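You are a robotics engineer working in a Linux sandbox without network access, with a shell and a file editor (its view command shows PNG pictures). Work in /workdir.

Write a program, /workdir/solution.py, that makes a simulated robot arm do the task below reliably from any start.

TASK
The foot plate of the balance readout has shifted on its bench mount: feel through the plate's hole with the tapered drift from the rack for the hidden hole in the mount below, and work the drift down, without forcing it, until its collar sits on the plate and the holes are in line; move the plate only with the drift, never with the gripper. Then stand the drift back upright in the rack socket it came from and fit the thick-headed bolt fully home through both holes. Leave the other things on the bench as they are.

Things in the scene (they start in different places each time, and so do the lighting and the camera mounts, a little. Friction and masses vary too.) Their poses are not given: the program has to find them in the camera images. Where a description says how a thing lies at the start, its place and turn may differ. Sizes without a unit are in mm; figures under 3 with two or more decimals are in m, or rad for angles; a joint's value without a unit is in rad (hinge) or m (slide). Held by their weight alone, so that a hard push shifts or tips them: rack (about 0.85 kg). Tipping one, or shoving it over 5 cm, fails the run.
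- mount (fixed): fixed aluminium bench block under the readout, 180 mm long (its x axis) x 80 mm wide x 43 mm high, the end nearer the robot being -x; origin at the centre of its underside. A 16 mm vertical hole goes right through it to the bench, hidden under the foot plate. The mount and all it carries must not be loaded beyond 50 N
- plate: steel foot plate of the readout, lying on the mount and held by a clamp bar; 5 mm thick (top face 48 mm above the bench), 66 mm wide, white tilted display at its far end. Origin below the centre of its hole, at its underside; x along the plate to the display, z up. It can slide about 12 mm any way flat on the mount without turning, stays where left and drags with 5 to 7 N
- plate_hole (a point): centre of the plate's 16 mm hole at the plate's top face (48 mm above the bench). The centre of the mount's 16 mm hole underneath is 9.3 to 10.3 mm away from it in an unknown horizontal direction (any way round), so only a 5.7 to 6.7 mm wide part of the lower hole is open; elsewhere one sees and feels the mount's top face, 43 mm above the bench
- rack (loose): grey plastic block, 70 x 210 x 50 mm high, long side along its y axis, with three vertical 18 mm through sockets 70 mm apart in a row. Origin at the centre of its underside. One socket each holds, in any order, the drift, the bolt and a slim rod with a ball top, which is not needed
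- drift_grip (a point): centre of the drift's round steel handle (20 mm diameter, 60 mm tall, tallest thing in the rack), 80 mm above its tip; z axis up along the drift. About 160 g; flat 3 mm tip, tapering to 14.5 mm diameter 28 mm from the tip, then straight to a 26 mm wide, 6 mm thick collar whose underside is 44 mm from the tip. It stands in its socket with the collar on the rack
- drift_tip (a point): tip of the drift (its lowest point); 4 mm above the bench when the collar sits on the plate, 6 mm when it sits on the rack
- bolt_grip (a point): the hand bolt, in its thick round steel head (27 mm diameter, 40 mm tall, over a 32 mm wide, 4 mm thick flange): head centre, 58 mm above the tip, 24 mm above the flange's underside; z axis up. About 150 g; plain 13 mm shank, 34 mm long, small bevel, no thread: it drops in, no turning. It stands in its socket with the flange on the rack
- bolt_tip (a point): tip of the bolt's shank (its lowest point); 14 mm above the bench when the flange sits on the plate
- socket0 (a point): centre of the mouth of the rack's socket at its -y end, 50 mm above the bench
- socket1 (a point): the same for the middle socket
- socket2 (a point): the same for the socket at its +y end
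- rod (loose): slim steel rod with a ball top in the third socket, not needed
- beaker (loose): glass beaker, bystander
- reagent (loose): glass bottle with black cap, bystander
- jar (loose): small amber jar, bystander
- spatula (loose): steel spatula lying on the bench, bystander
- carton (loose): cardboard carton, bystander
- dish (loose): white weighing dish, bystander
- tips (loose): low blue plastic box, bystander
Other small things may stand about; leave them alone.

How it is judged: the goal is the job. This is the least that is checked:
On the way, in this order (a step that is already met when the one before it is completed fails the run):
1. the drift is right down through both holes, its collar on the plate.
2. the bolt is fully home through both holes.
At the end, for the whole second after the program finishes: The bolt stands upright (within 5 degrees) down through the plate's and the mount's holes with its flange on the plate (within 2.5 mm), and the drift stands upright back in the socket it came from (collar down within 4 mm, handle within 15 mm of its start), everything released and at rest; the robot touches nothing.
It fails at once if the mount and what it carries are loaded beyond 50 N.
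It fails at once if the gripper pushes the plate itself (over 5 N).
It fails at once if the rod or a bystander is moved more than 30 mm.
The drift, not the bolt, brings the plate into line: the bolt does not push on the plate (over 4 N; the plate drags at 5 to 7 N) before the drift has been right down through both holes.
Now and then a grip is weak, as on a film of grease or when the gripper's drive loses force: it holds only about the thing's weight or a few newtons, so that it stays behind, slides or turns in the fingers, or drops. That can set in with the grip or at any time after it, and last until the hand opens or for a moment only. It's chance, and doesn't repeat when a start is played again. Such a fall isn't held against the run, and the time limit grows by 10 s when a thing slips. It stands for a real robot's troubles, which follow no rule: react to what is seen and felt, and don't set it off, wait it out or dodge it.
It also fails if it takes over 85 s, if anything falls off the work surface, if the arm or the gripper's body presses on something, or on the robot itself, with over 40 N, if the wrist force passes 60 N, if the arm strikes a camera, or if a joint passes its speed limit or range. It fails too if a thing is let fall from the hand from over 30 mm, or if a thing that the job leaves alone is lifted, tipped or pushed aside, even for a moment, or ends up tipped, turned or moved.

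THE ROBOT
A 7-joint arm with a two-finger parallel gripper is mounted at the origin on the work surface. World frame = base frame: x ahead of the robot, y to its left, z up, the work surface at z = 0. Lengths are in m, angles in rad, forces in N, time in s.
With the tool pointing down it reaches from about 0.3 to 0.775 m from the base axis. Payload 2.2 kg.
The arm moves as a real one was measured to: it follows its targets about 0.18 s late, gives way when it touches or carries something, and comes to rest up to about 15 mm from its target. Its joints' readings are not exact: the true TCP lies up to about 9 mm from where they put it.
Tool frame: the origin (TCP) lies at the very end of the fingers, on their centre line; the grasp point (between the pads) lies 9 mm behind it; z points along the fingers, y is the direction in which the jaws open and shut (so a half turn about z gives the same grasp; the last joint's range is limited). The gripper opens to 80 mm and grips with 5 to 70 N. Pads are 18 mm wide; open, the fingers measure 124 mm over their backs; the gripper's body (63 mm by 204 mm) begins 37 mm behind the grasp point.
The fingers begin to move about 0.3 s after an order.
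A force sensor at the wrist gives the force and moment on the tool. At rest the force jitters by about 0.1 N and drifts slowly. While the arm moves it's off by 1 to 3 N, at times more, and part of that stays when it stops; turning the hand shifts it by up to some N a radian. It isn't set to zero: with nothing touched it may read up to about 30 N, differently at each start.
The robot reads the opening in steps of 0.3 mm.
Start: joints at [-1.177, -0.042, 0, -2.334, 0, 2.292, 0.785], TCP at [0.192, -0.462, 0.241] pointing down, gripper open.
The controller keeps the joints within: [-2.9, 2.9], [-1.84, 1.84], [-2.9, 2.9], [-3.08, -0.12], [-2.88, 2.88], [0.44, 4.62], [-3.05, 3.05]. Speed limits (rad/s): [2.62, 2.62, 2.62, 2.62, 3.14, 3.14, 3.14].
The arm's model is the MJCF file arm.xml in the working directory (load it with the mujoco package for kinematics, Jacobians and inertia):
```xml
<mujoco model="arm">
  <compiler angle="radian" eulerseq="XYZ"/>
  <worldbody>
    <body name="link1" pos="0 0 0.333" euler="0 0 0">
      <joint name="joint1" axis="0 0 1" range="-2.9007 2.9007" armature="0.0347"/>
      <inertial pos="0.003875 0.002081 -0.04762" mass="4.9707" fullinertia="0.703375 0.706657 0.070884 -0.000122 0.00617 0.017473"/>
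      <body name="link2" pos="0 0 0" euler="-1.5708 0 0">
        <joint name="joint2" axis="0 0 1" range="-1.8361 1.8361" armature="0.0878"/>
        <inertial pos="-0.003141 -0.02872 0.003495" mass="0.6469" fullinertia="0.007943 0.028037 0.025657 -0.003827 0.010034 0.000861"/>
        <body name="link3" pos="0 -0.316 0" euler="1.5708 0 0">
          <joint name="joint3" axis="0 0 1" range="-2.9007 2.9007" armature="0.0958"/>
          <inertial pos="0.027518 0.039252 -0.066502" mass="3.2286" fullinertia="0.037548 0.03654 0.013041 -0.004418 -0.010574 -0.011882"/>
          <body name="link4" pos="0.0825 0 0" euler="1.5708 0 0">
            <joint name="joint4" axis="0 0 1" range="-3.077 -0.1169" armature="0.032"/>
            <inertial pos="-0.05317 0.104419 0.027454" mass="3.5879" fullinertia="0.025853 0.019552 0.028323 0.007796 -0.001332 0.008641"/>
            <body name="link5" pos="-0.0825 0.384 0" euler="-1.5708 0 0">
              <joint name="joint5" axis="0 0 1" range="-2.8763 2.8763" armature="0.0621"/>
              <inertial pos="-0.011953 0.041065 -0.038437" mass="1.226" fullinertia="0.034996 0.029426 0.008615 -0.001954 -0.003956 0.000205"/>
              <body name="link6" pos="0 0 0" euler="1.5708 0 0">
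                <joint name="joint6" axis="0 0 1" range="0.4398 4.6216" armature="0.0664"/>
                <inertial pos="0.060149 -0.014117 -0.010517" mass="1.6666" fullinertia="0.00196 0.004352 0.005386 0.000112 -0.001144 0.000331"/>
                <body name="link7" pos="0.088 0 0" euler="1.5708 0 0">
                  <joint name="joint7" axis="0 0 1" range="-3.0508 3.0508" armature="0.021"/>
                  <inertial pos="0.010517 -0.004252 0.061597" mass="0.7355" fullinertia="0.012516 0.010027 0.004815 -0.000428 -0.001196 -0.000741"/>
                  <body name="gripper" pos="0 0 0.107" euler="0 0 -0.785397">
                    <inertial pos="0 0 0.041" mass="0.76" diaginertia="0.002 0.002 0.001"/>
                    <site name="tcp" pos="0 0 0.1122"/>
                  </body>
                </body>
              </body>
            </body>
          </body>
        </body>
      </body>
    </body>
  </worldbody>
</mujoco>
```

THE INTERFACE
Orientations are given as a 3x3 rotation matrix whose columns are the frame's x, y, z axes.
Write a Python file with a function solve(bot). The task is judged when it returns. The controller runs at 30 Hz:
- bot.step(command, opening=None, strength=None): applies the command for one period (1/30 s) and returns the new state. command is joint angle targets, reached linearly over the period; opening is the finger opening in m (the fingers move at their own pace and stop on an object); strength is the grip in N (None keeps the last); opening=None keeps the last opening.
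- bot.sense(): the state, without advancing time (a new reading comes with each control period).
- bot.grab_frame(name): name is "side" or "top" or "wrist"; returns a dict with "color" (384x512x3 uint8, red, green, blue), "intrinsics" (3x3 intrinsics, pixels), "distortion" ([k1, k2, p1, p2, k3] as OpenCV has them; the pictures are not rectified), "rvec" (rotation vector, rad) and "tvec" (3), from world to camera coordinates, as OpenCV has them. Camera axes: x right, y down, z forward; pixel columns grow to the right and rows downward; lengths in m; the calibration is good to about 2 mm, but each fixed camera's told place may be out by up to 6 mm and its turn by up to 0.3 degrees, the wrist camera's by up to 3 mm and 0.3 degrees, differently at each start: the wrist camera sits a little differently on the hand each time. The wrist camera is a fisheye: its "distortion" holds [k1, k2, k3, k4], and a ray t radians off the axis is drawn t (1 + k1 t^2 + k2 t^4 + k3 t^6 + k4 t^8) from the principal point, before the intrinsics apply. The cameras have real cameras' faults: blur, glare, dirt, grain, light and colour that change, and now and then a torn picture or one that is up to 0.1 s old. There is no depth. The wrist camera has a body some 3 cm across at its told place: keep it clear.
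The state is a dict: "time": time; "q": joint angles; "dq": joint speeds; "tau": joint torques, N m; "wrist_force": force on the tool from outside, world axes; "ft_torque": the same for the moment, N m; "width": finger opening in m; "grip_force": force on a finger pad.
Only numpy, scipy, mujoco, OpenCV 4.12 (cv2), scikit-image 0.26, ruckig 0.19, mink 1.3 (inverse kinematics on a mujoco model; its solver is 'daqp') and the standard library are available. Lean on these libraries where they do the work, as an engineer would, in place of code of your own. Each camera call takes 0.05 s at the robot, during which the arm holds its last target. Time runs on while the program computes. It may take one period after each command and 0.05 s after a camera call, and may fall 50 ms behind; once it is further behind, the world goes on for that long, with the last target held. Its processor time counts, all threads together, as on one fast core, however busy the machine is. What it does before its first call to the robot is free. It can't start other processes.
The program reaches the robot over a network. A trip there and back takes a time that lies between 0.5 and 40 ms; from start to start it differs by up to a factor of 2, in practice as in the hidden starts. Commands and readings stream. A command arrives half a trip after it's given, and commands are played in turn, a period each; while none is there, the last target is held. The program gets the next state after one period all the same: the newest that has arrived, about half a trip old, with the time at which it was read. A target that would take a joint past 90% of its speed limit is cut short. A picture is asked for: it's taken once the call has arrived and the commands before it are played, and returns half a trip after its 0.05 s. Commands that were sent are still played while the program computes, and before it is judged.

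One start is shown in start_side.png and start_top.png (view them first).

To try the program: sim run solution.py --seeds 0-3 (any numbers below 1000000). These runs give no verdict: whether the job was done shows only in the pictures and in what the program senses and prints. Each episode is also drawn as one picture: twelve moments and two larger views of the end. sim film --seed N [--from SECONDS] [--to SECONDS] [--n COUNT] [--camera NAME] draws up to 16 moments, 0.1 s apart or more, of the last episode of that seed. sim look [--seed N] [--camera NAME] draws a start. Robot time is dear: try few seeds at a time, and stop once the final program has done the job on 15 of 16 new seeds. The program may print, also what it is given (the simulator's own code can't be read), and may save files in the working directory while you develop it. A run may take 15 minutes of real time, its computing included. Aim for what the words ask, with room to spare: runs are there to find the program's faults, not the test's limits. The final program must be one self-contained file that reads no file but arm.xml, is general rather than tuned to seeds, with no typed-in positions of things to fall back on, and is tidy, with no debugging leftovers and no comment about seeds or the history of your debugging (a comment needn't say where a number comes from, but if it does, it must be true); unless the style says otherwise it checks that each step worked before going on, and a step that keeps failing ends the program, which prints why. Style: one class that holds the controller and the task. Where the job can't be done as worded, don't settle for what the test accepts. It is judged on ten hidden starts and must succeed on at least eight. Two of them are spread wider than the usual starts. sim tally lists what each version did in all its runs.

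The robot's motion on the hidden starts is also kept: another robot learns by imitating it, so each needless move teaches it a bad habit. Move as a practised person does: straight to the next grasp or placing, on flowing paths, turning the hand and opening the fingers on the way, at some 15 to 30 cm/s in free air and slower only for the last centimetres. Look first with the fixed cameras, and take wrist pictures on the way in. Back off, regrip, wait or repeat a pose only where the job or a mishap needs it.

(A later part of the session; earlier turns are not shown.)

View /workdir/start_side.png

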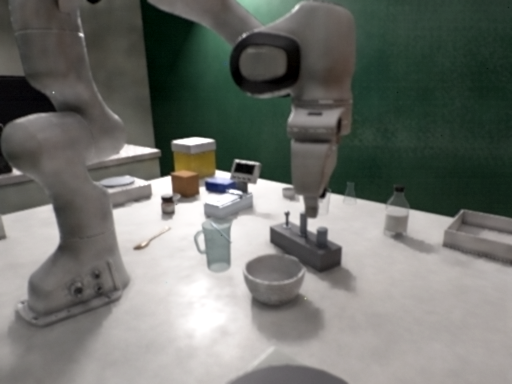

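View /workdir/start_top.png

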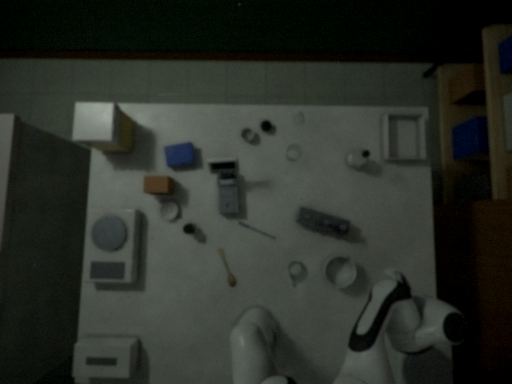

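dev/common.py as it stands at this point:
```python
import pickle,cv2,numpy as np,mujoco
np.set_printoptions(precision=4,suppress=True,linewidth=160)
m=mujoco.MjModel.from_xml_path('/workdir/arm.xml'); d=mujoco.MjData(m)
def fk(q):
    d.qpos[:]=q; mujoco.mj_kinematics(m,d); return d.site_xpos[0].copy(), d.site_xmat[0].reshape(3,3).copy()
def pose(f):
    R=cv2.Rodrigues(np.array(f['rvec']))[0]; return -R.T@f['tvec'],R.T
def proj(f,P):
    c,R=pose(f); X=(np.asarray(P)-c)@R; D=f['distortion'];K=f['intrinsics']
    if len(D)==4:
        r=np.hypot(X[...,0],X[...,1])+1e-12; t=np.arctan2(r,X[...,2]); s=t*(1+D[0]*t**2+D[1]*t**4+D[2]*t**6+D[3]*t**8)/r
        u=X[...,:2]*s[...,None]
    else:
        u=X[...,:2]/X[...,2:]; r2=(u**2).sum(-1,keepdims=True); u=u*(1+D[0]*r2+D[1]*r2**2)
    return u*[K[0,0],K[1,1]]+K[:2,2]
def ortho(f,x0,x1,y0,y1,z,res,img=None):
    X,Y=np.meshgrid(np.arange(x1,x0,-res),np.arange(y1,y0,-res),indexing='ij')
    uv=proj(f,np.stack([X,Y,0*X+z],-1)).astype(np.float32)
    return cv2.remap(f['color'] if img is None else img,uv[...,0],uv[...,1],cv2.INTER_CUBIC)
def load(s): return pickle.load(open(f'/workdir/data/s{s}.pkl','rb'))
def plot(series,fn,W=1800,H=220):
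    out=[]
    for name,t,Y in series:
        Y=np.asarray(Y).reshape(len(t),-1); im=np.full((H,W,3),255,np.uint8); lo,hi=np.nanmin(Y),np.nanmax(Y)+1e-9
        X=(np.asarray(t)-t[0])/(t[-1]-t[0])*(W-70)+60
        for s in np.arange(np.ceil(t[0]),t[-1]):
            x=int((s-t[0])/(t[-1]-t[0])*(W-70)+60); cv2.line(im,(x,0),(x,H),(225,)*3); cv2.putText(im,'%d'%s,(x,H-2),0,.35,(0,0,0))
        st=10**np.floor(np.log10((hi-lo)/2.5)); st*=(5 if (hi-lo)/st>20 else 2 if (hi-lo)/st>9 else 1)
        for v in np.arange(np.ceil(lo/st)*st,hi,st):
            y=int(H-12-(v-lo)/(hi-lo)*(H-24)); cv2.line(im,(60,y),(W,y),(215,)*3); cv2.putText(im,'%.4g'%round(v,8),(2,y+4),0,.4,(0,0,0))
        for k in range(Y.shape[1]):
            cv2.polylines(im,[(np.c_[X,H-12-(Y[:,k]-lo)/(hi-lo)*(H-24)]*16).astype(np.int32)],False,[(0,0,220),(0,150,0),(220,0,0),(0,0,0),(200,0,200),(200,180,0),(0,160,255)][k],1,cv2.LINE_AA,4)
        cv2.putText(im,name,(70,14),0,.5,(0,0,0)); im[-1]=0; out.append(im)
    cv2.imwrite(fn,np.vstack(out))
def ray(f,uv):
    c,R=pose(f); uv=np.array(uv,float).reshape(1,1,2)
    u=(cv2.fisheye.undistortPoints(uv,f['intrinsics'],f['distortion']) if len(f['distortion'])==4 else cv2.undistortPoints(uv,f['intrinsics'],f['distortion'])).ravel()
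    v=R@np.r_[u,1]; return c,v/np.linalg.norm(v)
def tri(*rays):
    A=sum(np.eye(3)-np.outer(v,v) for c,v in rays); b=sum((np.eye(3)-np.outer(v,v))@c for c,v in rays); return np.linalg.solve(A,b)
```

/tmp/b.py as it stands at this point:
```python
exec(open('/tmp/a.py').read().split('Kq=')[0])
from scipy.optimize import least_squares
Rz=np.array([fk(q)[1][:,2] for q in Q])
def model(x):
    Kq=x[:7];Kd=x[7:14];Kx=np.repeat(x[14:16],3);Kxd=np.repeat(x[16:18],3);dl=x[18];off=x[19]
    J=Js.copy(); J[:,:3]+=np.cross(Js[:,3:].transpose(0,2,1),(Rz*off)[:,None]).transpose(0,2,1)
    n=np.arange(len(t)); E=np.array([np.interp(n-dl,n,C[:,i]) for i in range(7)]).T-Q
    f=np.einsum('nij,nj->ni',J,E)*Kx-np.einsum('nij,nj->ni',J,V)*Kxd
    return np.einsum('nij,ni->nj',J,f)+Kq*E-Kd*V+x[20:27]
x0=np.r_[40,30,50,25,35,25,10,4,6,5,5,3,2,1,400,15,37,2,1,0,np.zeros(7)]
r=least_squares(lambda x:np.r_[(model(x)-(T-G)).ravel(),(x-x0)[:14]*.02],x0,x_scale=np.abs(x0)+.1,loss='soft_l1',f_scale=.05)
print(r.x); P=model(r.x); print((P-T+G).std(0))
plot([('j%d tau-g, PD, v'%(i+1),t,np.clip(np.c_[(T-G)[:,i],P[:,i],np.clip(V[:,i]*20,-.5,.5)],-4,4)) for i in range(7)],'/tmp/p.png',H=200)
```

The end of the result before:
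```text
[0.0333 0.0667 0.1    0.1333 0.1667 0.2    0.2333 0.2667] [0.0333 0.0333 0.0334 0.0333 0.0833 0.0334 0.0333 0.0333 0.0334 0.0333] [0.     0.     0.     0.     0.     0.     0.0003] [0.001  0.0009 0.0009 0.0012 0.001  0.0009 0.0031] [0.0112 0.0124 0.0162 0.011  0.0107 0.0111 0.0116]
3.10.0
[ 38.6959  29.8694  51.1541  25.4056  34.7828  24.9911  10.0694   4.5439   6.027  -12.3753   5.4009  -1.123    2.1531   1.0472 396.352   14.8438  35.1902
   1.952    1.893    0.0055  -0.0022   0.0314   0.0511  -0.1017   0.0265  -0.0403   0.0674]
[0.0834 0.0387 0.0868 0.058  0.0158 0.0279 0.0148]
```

```bash
cd /workdir; cat > dev/surrogate.py <<'E'
"""My own stand-in for the arm (fitted gains, friction, delay), for tuning without robot time."""
import numpy as np, mujoco
class Bot:
    def __init__(s,seed=0,delay=.063,spread=.25):
        r=s.r=np.random.default_rng(seed); s.m=m=mujoco.MjModel.from_xml_path('/workdir/arm.xml'); s.d=d=mujoco.MjData(m)
        m.opt.timestep=1/600; m.opt.gravity[:]=0; m.opt.noslip_iterations=10
        m.dof_frictionloss[:]=np.array([.77,1.15,1,1,.6,.58,.5])*r.uniform(1-spread,1+spread,7); m.dof_solimp[:,:2]=.999; m.dof_solref[:,0]=.004
        s.bias=r.normal(size=7)*[.4,.4,.3,.3,.05,.1,.03]; d.qpos[:]=[-1.177,-.042,0,-2.334,0,2.292,.785]
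        s.T=[-1,0];s.C=[d.qpos.copy()]*2; s.delay=delay; s.load=2.3; s.log=[]; mujoco.mj_forward(m,d)
    def run(s,T):
        m,d=s.m,s.d; J=np.zeros((6,7)); Ts=np.array(s.T[-8:]);Cs=np.array(s.C[-8:])
        for _ in range(round(T*600)):
            mujoco.mj_jac(m,d,J[:3],J[3:],d.xpos[8],8); c=np.array([np.interp(d.time-s.delay,Ts,Cs[:,i]) for i in range(7)]); e=c-d.qpos; v=d.qvel
            d.qfrc_applied[:]=J.T@(np.repeat([400,15],3)*(J@e)-np.repeat([37,2],3)*(J@v))+[40,30,50,25,35,25,10]*e-[4,6,5,5,3,2,1]*v+s.bias-J[2]*s.load
            mujoco.mj_step(m,d)
    def step(s,c,opening=None,strength=None):
        s.T+=[s.d.time+1/30];s.C+=[np.array(c)]; s.run(1/30); return s.sense()
    def grab_frame(s,n): s.T+=[s.d.time+.05];s.C+=[s.C[-1]]; s.run(.05)
    def sense(s):
        n=s.r.normal
        return dict(time=s.d.time,q=s.d.qpos+n(size=7)*2e-5,dq=s.d.qvel+n(size=7)*1e-3,tau=np.zeros(7),wrist_force=n(size=3)*.15,ft_torque=np.zeros(3),width=.08,grip_force=0)
E
cat > dev/ctl.py <<'E'
import cv2, mujoco, numpy as np
DT=1/30; DELAY=0.063
JOINT_K=np.array([40,30,50,25,35,25,10.]); JOINT_D=np.array([4,6,5,5,3,2,1.])
HAND_K=np.repeat([400.,15.],3); HAND_D=np.repeat([37.,2.],3)
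FRICTION=np.array([.77,1.15,.9,1.,.5,.58,.5])
MOVING=[0,1,3,5,6]; CARRYING=[0,1,3]
P=dict(band=np.array([.3,.4,99,.5,99,2.5,8])*1e-3,tau=.15,comp=.95,qb=.08,kp=.3,sm=.6,s0=.1)
def hand_rotation(yaw):
    c,s=np.cos(yaw),np.sin(yaw); return np.array([[c,s,0],[s,-c,0],[0,0,-1.]])
class Ctl:
    def __init__(self,bot):
        self.bot=bot; self.model=mujoco.MjModel.from_xml_path('arm.xml'); self.data=mujoco.MjData(self.model)
        self.state=bot.sense(); q=self.state['q']
        p,R,_=self.kinematics(q); self.origin=np.r_[p,np.arctan2(R[1,0],R[0,0])]; self.strokes=[]
        self.q_ref=q.copy(); self.sent=[(self.now-1,q.copy()),(self.now,q.copy())]
        self.drag=np.c_[np.zeros(7),FRICTION]; self.drag_cov=np.array([np.diag([(.6*f)**2,(.2*f)**2]) for f in FRICTION])
        self.push=np.zeros(7); self.point=np.array([0,0,.07]); self.load=2.3; self.log=[]
    @property
    def now(self): return self.state['time']
    def kinematics(self,q,point=np.zeros(3)):
        m,d=self.model,self.data; d.qpos[:]=q; mujoco.mj_kinematics(m,d); mujoco.mj_comPos(m,d)
        R=d.site_xmat[0].reshape(3,3).copy(); p=d.site_xpos[0]+R@point; J=np.zeros((6,7)); mujoco.mj_jac(m,d,J[:3],J[3:],p,m.site_bodyid[0]); return p,R,J
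    def reference(self,t):
        x=self.origin.copy()
        for t0,T,dx in self.strokes:
            u=np.clip((t-t0)/T,0,1); x+=dx*u**3*(10-15*u+6*u*u)
        return x
    def ik(self,x,q):
        q=q.copy()
        for _ in range(3):
            p,R,J=self.kinematics(q); e=np.r_[x[:3]-p,cv2.Rodrigues(hand_rotation(x[3])@R.T)[0].ravel()]
            q[MOVING]+=np.linalg.lstsq(J[:,MOVING],e,rcond=None)[0]
        return q
    def tick(self):
        s=self.state; q,dq=s['q'],s['dq']; t=self.now+DT+DELAY; h=DT
        x=self.reference(self.now); self.q_ref=self.ik(x,self.q_ref)
        a,b,c=[self.ik(self.reference(t+k*h),self.q_ref) for k in (-1,0,1)]
        v=(c-a)/(2*h); acc=(c-2*b+a)/h**2
        p,R,J=self.kinematics(q,self.point); e=self.q_ref-q; e[[2,4]]=0
        err=x[:3]+hand_rotation(x[3])@self.point-p
        e[CARRYING]=np.linalg.solve(J[:3,CARRYING],err)
        _,_,Jf=self.kinematics(q,np.array([0,0,-.1122]))
        K=Jf.T*HAND_K@Jf+np.diag(JOINT_K); D=Jf.T*HAND_D@Jf+np.diag(JOINT_D)
        M=np.zeros((7,7)); mujoco.mj_makeM(self.model,self.data); mujoco.mj_fullM(self.model,self.data,M)
        weight=J[2]*self.load
        self.learn(K,D,M,weight)
        want=v*P['tau']+e
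        self.push+=P['sm']*(np.clip(want/P['band'],-1,1)-self.push)
        torque=M@acc+D@v+weight+self.drag[:,0]+P['comp']*self.drag[:,1]*self.push
        cmd=b+(e-(self.q_ref-q))+P['kp']*e+np.linalg.solve(K,torque)
        self.log.append((self.now,err,e,cmd-b,self.drag.copy()))
        self.last=s; self.state=self.bot.step(cmd); self.sent=self.sent[-6:]+[(self.now-DT,self.sent[-1][1]),(self.now,cmd)]
    def learn(self,K,D,M,weight):
        if not hasattr(self,'last'): return
        s,o=self.state,self.last; dt=s['time']-o['time']
        ts=[t for t,_ in self.sent]; cs=np.array([c for _,c in self.sent])
        cmd=np.array([np.interp(self.now-dt/2-DELAY,ts,c) for c in cs.T])
        v=(s['q']-o['q'])/dt; inertial=M@(s['dq']-o['dq'])/dt
        spent=K@(cmd-(s['q']+o['q'])/2)-D@v-inertial-weight
        noise=(P['s0']*FRICTION)**2+(.15*D@v)**2+(.3*inertial)**2
        for j in MOVING:
            C=self.drag_cov[j]; C[0,0]+=(P['qb']*FRICTION[j])**2*dt*(1+30*np.abs(v).max()); C[1,1]+=(.02*FRICTION[j])**2*dt
            if min(abs(s['dq'][j]),abs(o['dq'][j]),abs(v[j]))>.003 and s['dq'][j]*o['dq'][j]>0: sign=np.sign(v[j])
            elif abs(spent[j]-self.drag[j,0])>self.drag[j,1]: sign=np.sign(spent[j]-self.drag[j,0])
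            else: continue
            H=np.array([1,sign]); g=C@H/(H@C@H+noise[j]); self.drag[j]+=g*(spent[j]-H@self.drag[j]); C-=np.outer(g,H@C)
    def stroke(self,x,T,wait=0):
        self.strokes.append((self.now+DT+DELAY+wait,T,np.array(x)-self.reference(1e9)))
def script(c,pics=True):
    def run(T,pic=0):
        t=c.now;n=0
        while c.now<t+T:
            c.tick();n+=1
            if pic and n%pic==0: c.bot.grab_frame('wrist'); 
    c.stroke([.54,-.33,.24,1.5],2);c.stroke([.54,-.33,.14,1.5],1.2,1.1);run(2.3,9);run(.5)
    c.stroke([.542,-.331,.13,1.5],.8);run(1.3)
    c.stroke([.542,-.331,.20,1.5],.8);c.stroke([.55,.1,.2,1.5],2.,.4);c.stroke([.55,.1,.14,1.5],1.,1.7);run(2.6,9);run(.5)
    c.stroke([.553,.103,.13,1.5],.7);run(1.2)
    c.stroke([.550,.103,.13,1.5],.5);run(1)
    c.stroke([.550,.100,.13,1.5],.5);run(1)
    c.stroke([.550,.100,.10,1.5],2);run(2.3)
    for k in range(1,13): c.stroke([.550+.005*np.sin(k*np.pi/6),.095+.005*np.cos(k*np.pi/6),.10,1.5],.6,k*.2)
    run(3.3)
def solve(bot):
    import pickle
    c=Ctl(bot); script(c); pickle.dump(c.log,open('data/ctl%d.pkl'%(abs(c.state['wrist_force'][0])*1e4),'wb'))
E
cat > /tmp/t.py <<'E'
import sys; sys.path.insert(0,'dev')
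from common import *
import ctl,surrogate
S=[]
for seed in range(3):
    c=ctl.Ctl(surrogate.Bot(seed,delay=[.063,.075,.055][seed])); ctl.script(c)
    t=np.array([l[0] for l in c.log]); E=np.array([l[1] for l in c.log])*1e3
    S+=[('err',t,np.clip(E,-4,4)),('cmd',t,np.clip([l[3] for l in c.log],-.06,.06))]
    print(E[t>7.5].std(0),c.drag[:,1],c.bot.m.dof_frictionloss)
plot(S,'/tmp/p.png')
E
time python /tmp/t.py
```

View /tmp/p.png

```text
[0.2709 0.1881 0.1603] [0.849  1.0288 0.9    0.7729 0.5    0.6995 0.5267] [0.8227 1.0176 0.7705 0.7583 0.694  0.6997 0.5267]
[0.3093 0.2052 0.1606] [0.8185 1.4432 0.9    1.251  0.5    0.5629 0.5827] [0.7746 1.409  0.8221 1.2243 0.5435 0.5578 0.5819]
[0.2753 0.1878 0.1708] [0.6836 1.0494 0.9    0.8022 0.5    0.6461 0.4235] [0.6782 1.0341 1.1571 0.796  0.63   0.6463 0.422 ]

real	0m2.410s
user	0m2.636s
sys	0m0.040s
```

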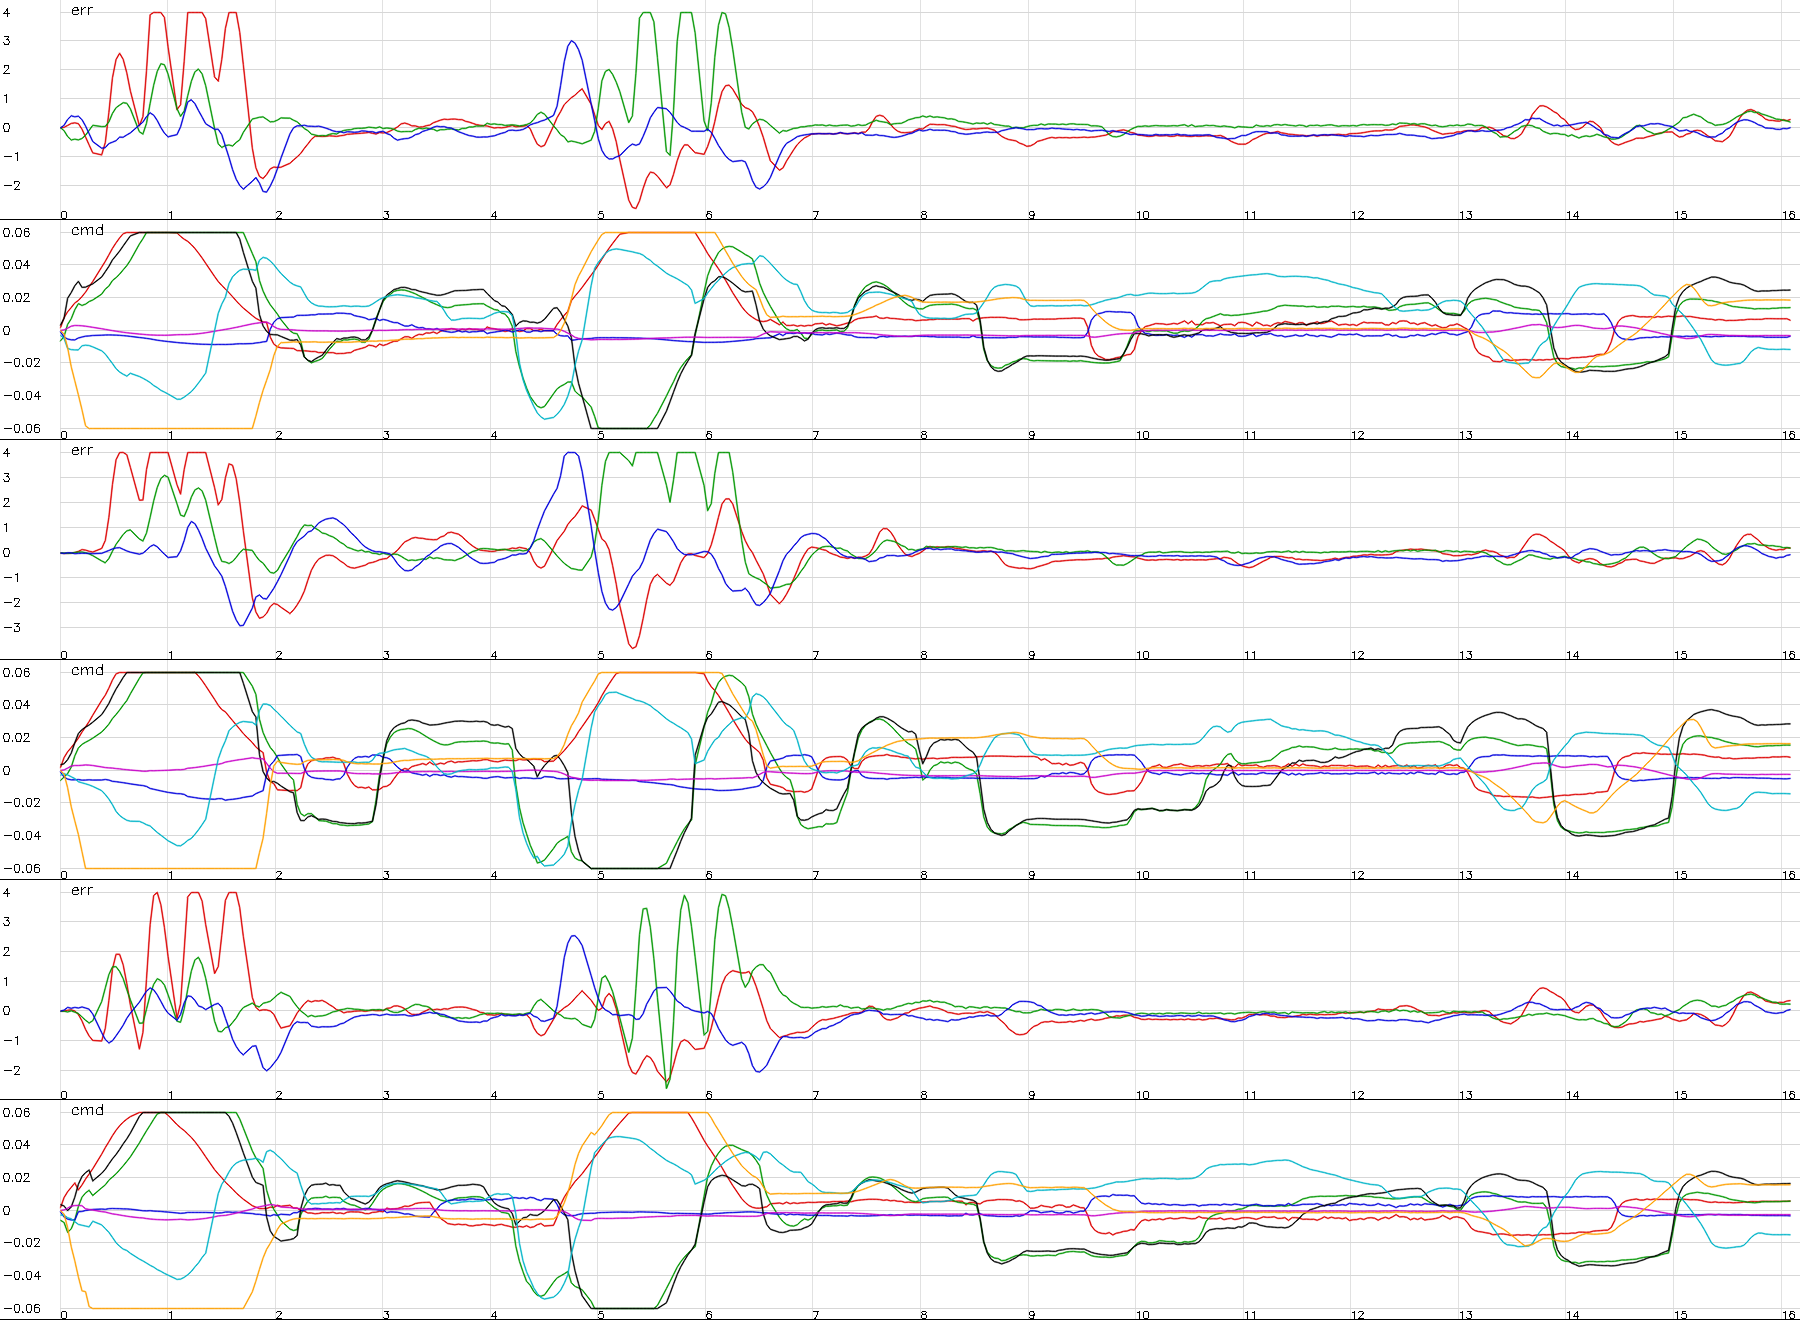

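```bash
cd /workdir; cat > dev/coarse.py <<'E'
from common import *
RES=0.004
def shade(frames):
    im=np.median([f['color'].astype(np.float32).mean(2) for f in frames],axis=0).astype(np.float32)
    return np.log(im+.05*np.median(im)+1)
def survey(f,img,rate,yaws,heights):
    """best (x,y,yaw) for rate(box)"""
    n=150; g=np.arange(-n,n+1)*RES; X,Y=np.meshgrid(g+.5,g,indexing='ij')
    maps={}
    for z in heights:
        uv=proj(f,np.stack([X,Y,0*X+z],-1)).astype(np.float32); maps[z]=cv2.remap(img,uv[...,0],uv[...,1],cv2.INTER_LINEAR,borderMode=cv2.BORDER_REPLICATE)
    ok=((np.hypot(X,Y)>.3)&(np.hypot(X,Y)<.8)&(X>.2)).astype(np.float32)
    best=(-9,)
    for yaw in yaws:
        A=cv2.getRotationMatrix2D((n,n),-np.degrees(yaw),1); turn=lambda m:cv2.warpAffine(m,A,m.shape,flags=cv2.INTER_LINEAR|cv2.WARP_INVERSE_MAP,borderMode=cv2.BORDER_REPLICATE)
        A=cv2.getRotationMatrix2D((n,n),-np.degrees(yaw),1)
        T={z:turn(m) for z,m in maps.items()}
        def box(z,x,y,lx,ly):
            k=(int(round(ly/RES))|1,int(round(lx/RES))|1)
            return np.roll(cv2.blur(T[z],k),(-int(round(x/RES)),-int(round(y/RES))),(0,1))
        S=rate(box)*turn(ok); i,j=np.unravel_index(S.argmax(),S.shape)
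        if S[i,j]>best[0]:
            c,r=A@[j,i,1]; best=(S[i,j],(r-n)*RES+.5,(c-n)*RES,yaw)
    return best
def soft(cs): return sum(np.sqrt(np.maximum(c,0)) for c in cs)/len(cs)
def rack(box):
    z=.04; cs=[]
    for s in(-1,1):
        for y in (-.055,.055): cs.append(box(z,s*.046,y,.012,.09)-box(z,s*.026,y,.012,.09))
        cs.append(box(z,0,s*.116,.06,.012)-box(z,0,s*.096,.06,.012))
    return soft(cs)+np.min(cs,0)
def readout(box):
    z=.125; x=.160; scr=box(z,x,0,.02,.076)
    cs=[box(z,x+.024,0,.004,.076)-scr,box(z,x-.024,0,.004,.076)-scr,box(z,x,.052,.02,.004)-scr,box(z,x,-.052,.02,.004)-scr]
    z=.04; ps=[box(z,.02,s*.052,.10,.012)-box(z,.02,s*.028,.10,.012) for s in(-1,1)]+[box(z,-.048,0,.012,.06)-box(z,-.024,0,.012,.06)]
    return np.maximum(np.min(cs,0),0)**.5*(soft(ps)+.1)
if __name__=='__main__':
    import time
    ims=[]
    for s in range(12):
        D=load(s);f=D['top'][0];img=shade(D['top']);t=time.time()
        a=survey(f,img,rack,np.radians(np.arange(-48,49,4)),[.04]); b=survey(f,img,readout,np.radians(np.arange(-40,41,4)),[.04,.125]); print(s,np.array(a),np.array(b),time.time()-t)
        im=np.mean([f['color'] for f in D['top']],0); im=cv2.resize(np.clip(im/np.median(im[150:250,200:350])*150,0,255).astype(np.uint8),None,fx=3,fy=3,interpolation=cv2.INTER_CUBIC)
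        for (S,x,y,w),rs in [(a,[(.05,0,.035,.105)]),(b,[(.048,0,.033,.033),(.125,.16,.016,.045)])]:
            for z,cx,hx,hy in rs:
                P=np.array([[cx+i*hx,j*hy] for i,j in[(1,1),(1,-1),(-1,-1),(-1,1)]])@[[np.cos(w),np.sin(w)],[-np.sin(w),np.cos(w)]]+[x,y]
                cv2.polylines(im,[(proj(f,np.c_[P,[z]*4])*3+1).astype(np.int32)],True,(255,0,0))
        ims.append(im[330:750,540:1160])
    cv2.imwrite('/tmp/top.png',np.vstack([np.hstack(ims[i:i+3]) for i in (0,3,6,9)])[...,::-1])
E
python dev/coarse.py
```

View /tmp/top.png

```text
0 [ 0.7222  0.6265 -0.1801 -0.2793] [0.4522 0.5653 0.0188 0.2094] 0.1539318561553955
1 [ 0.825   0.5851 -0.2427 -0.0698] [ 0.3399  0.6059  0.1386 -0.2793] 0.1577894687652588
2 [ 1.1763  0.481  -0.2094 -0.2793] [0.8737 0.6105 0.0807 0.2793] 0.15205931663513184
3 [0.8264 0.6    0.384  0.    ] [ 0.5179  0.5549  0.0689 -0.2094] 0.1548752784729004
4 [ 1.1898  0.4866 -0.3159 -0.2793] [0.6547 0.6234 0.0228 0.2094] 0.1470494270324707
5 [ 0.9205  0.438  -0.3924 -0.1396] [0.3402 0.536  0.184  0.    ] 0.16783666610717773
6 [1.0104 0.4123 0.6389 0.4189] [ 0.6845  0.628  -0.044   0.    ] 0.1710643768310547
7 [ 1.0316  0.4579 -0.3157 -0.0698] [0.5817 0.544  0.2    0.    ] 0.15694093704223633
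8 [ 1.2028  0.5133 -0.2645  0.2094] [ 0.8992  0.5192  0.0638 -0.2793] 0.15955519676208496
9 [0.7208 0.585  0.1571 0.7679] [ 0.3402  0.4699  0.1295 -0.3491] 0.15053653717041016
10 [ 0.884   0.5507  0.3644 -0.0698] [0.519  0.4778 0.0435 0.1396] 0.15595531463623047
11 [ 0.849   0.3784 -0.3224  0.4189] [0.2835 0.4968 0.1782 0.1396] 0.15545415878295898
```

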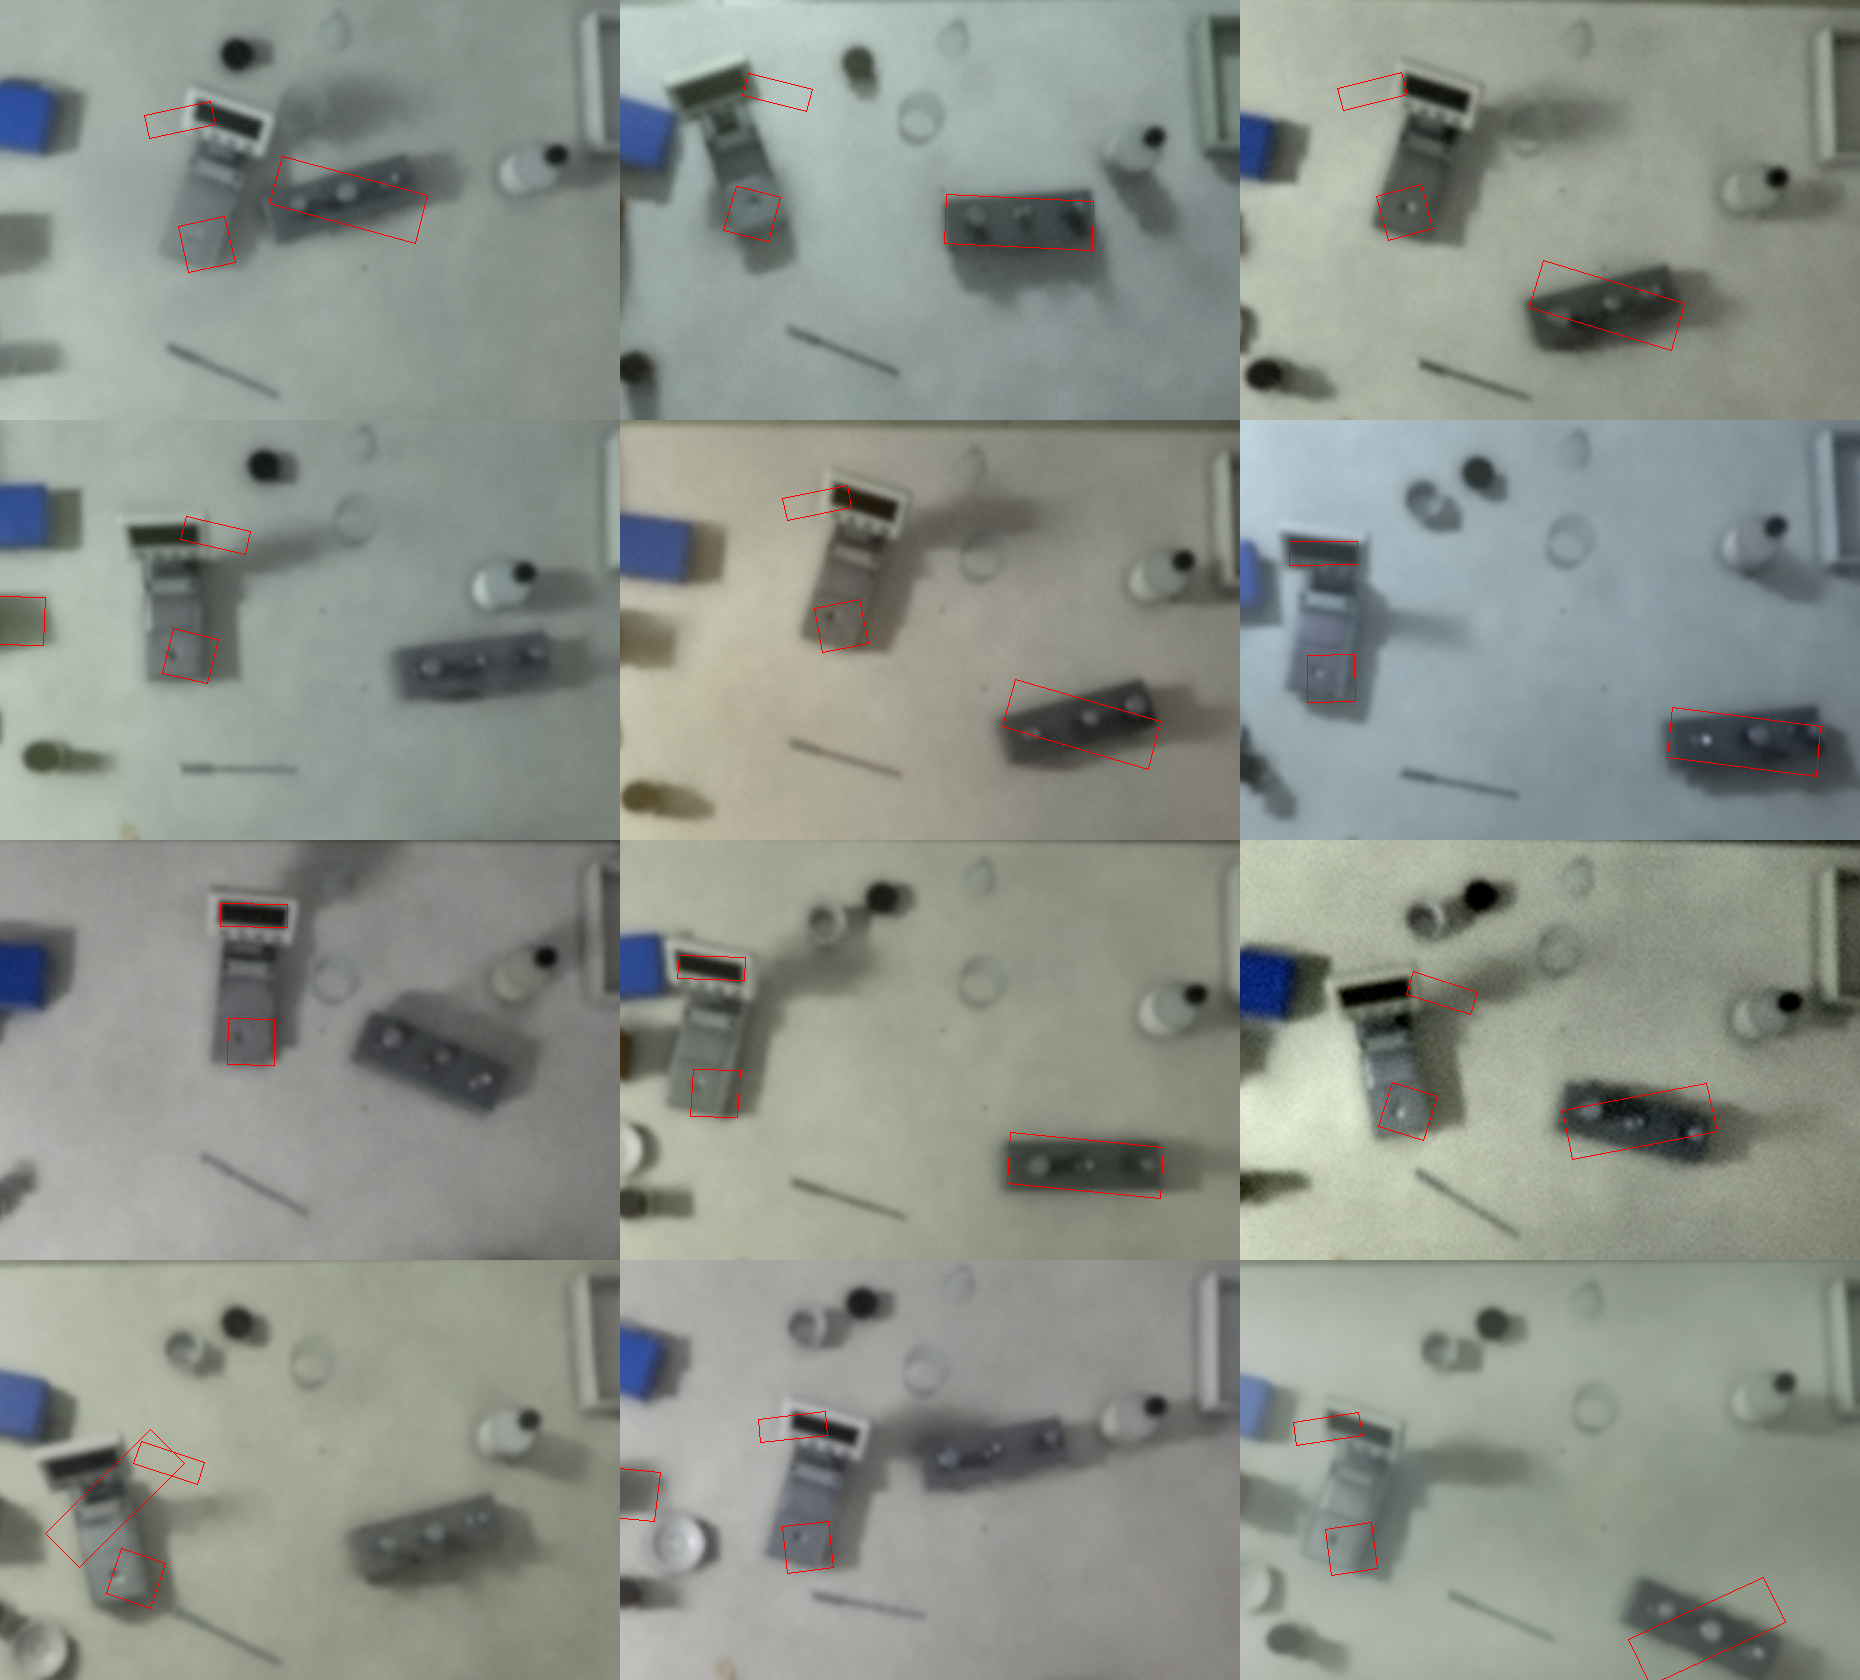

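```bash
cd /workdir; python - <<'E'
s=open('dev/coarse.py').read()
s=s.replace("-np.degrees(yaw)","np.degrees(yaw)")
s=s.replace("""    im=np.median([f['color'].astype(np.float32).mean(2) for f in frames],axis=0).astype(np.float32)
    return np.log(im+.05*np.median(im)+1)""","""    im=np.median([f['color'] for f in frames],axis=0).astype(np.float32)
    im=cv2.GaussianBlur(im,(0,0),.7)
    im/=np.median(im[130:280,150:380],axis=(0,1))
    return np.log(im.max(2)+.05)""")
s=s[:s.index('def rack')]+'''def rack(box):
    z=.04; ins=[];outs=[]
    for s in(-1,1):
        for y in (-.07,0,.07): outs.append(box(z,s*.047,y,.012,.06)); ins.append(box(z,s*.025,y,.012,.06))
        outs.append(box(z,0,s*.117,.06,.012)); ins.append(box(z,0,s*.095,.06,.012))
    cs=np.array(outs)-np.max(ins,0)
    return soft(cs)+soft(np.array(outs)-ins)-2*np.std(ins,0)
'''+s[s.index('def readout'):]
s=s.replace("best=(-9,)","best=(-9,);Z=np.full(X.shape,-9.)").replace("        if S[i,j]>best","        Z=np.maximum(Z,cv2.warpAffine(S,A,S.shape))\n        if S[i,j]>best").replace("    return best","    return best+(Z[np.hypot(X-best[1],Y-best[2])>.06].max(),)").replace("(S,x,y,w)","(S,x,y,w,_)")
open('dev/coarse.py','w').write(s)
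E
python dev/coarse.py
```

View /tmp/top.png

```text
0 [ 0.9852  0.6315 -0.1828  0.2793  0.6517] [ 0.4146  0.5653  0.0188 -0.2094  0.3244] 0.26220273971557617
1 [ 0.83    0.5854 -0.2466  0.0698  0.4462] [0.3131 0.6059 0.1386 0.2793 0.2745] 0.2596418857574463
2 [ 1.1598  0.4751 -0.2098  0.2094  0.4679] [ 0.7957  0.6105  0.0807 -0.2793  0.5387] 0.25661635398864746
3 [ 1.0016  0.549  -0.3486  0.1396  0.5456] [0.4651 0.554  0.0728 0.2094 0.3408] 0.2628974914550781
4 [ 1.1471  0.4827 -0.3226  0.2094  0.699 ] [ 0.572   0.6234  0.0228 -0.2094  0.3804] 0.2680039405822754
5 [ 0.7759  0.4398 -0.4012  0.0698  0.696 ] [0.3221 0.532  0.184  0.     0.2039] 0.26308202743530273
6 [ 1.0421  0.605  -0.3051 -0.4189  0.6614] [ 0.6204  0.628  -0.044   0.      0.3436] 0.2556910514831543
7 [ 1.3176  0.4582 -0.3197  0.0698  0.5615] [0.5351 0.544  0.2    0.     0.4563] 0.25612401962280273
8 [ 1.1642  0.5193 -0.2653 -0.1396  0.7137] [0.7693 0.5225 0.055  0.3491 0.6204] 0.2554802894592285
9 [ 0.7217  0.5887  0.163  -0.6283  0.6012] [0.3187 0.4661 0.1281 0.3491 0.2685] 0.265134334564209
10 [ 0.9645  0.6239 -0.2209  0.1396  0.7178] [ 0.4589  0.4778  0.0435 -0.1396  0.3165] 0.25853443145751953
11 [ 1.0662  0.3772 -0.3256 -0.3491  0.5161] [ 0.258   0.496   0.1727 -0.0698  0.207 ] 0.24808907508850098
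```

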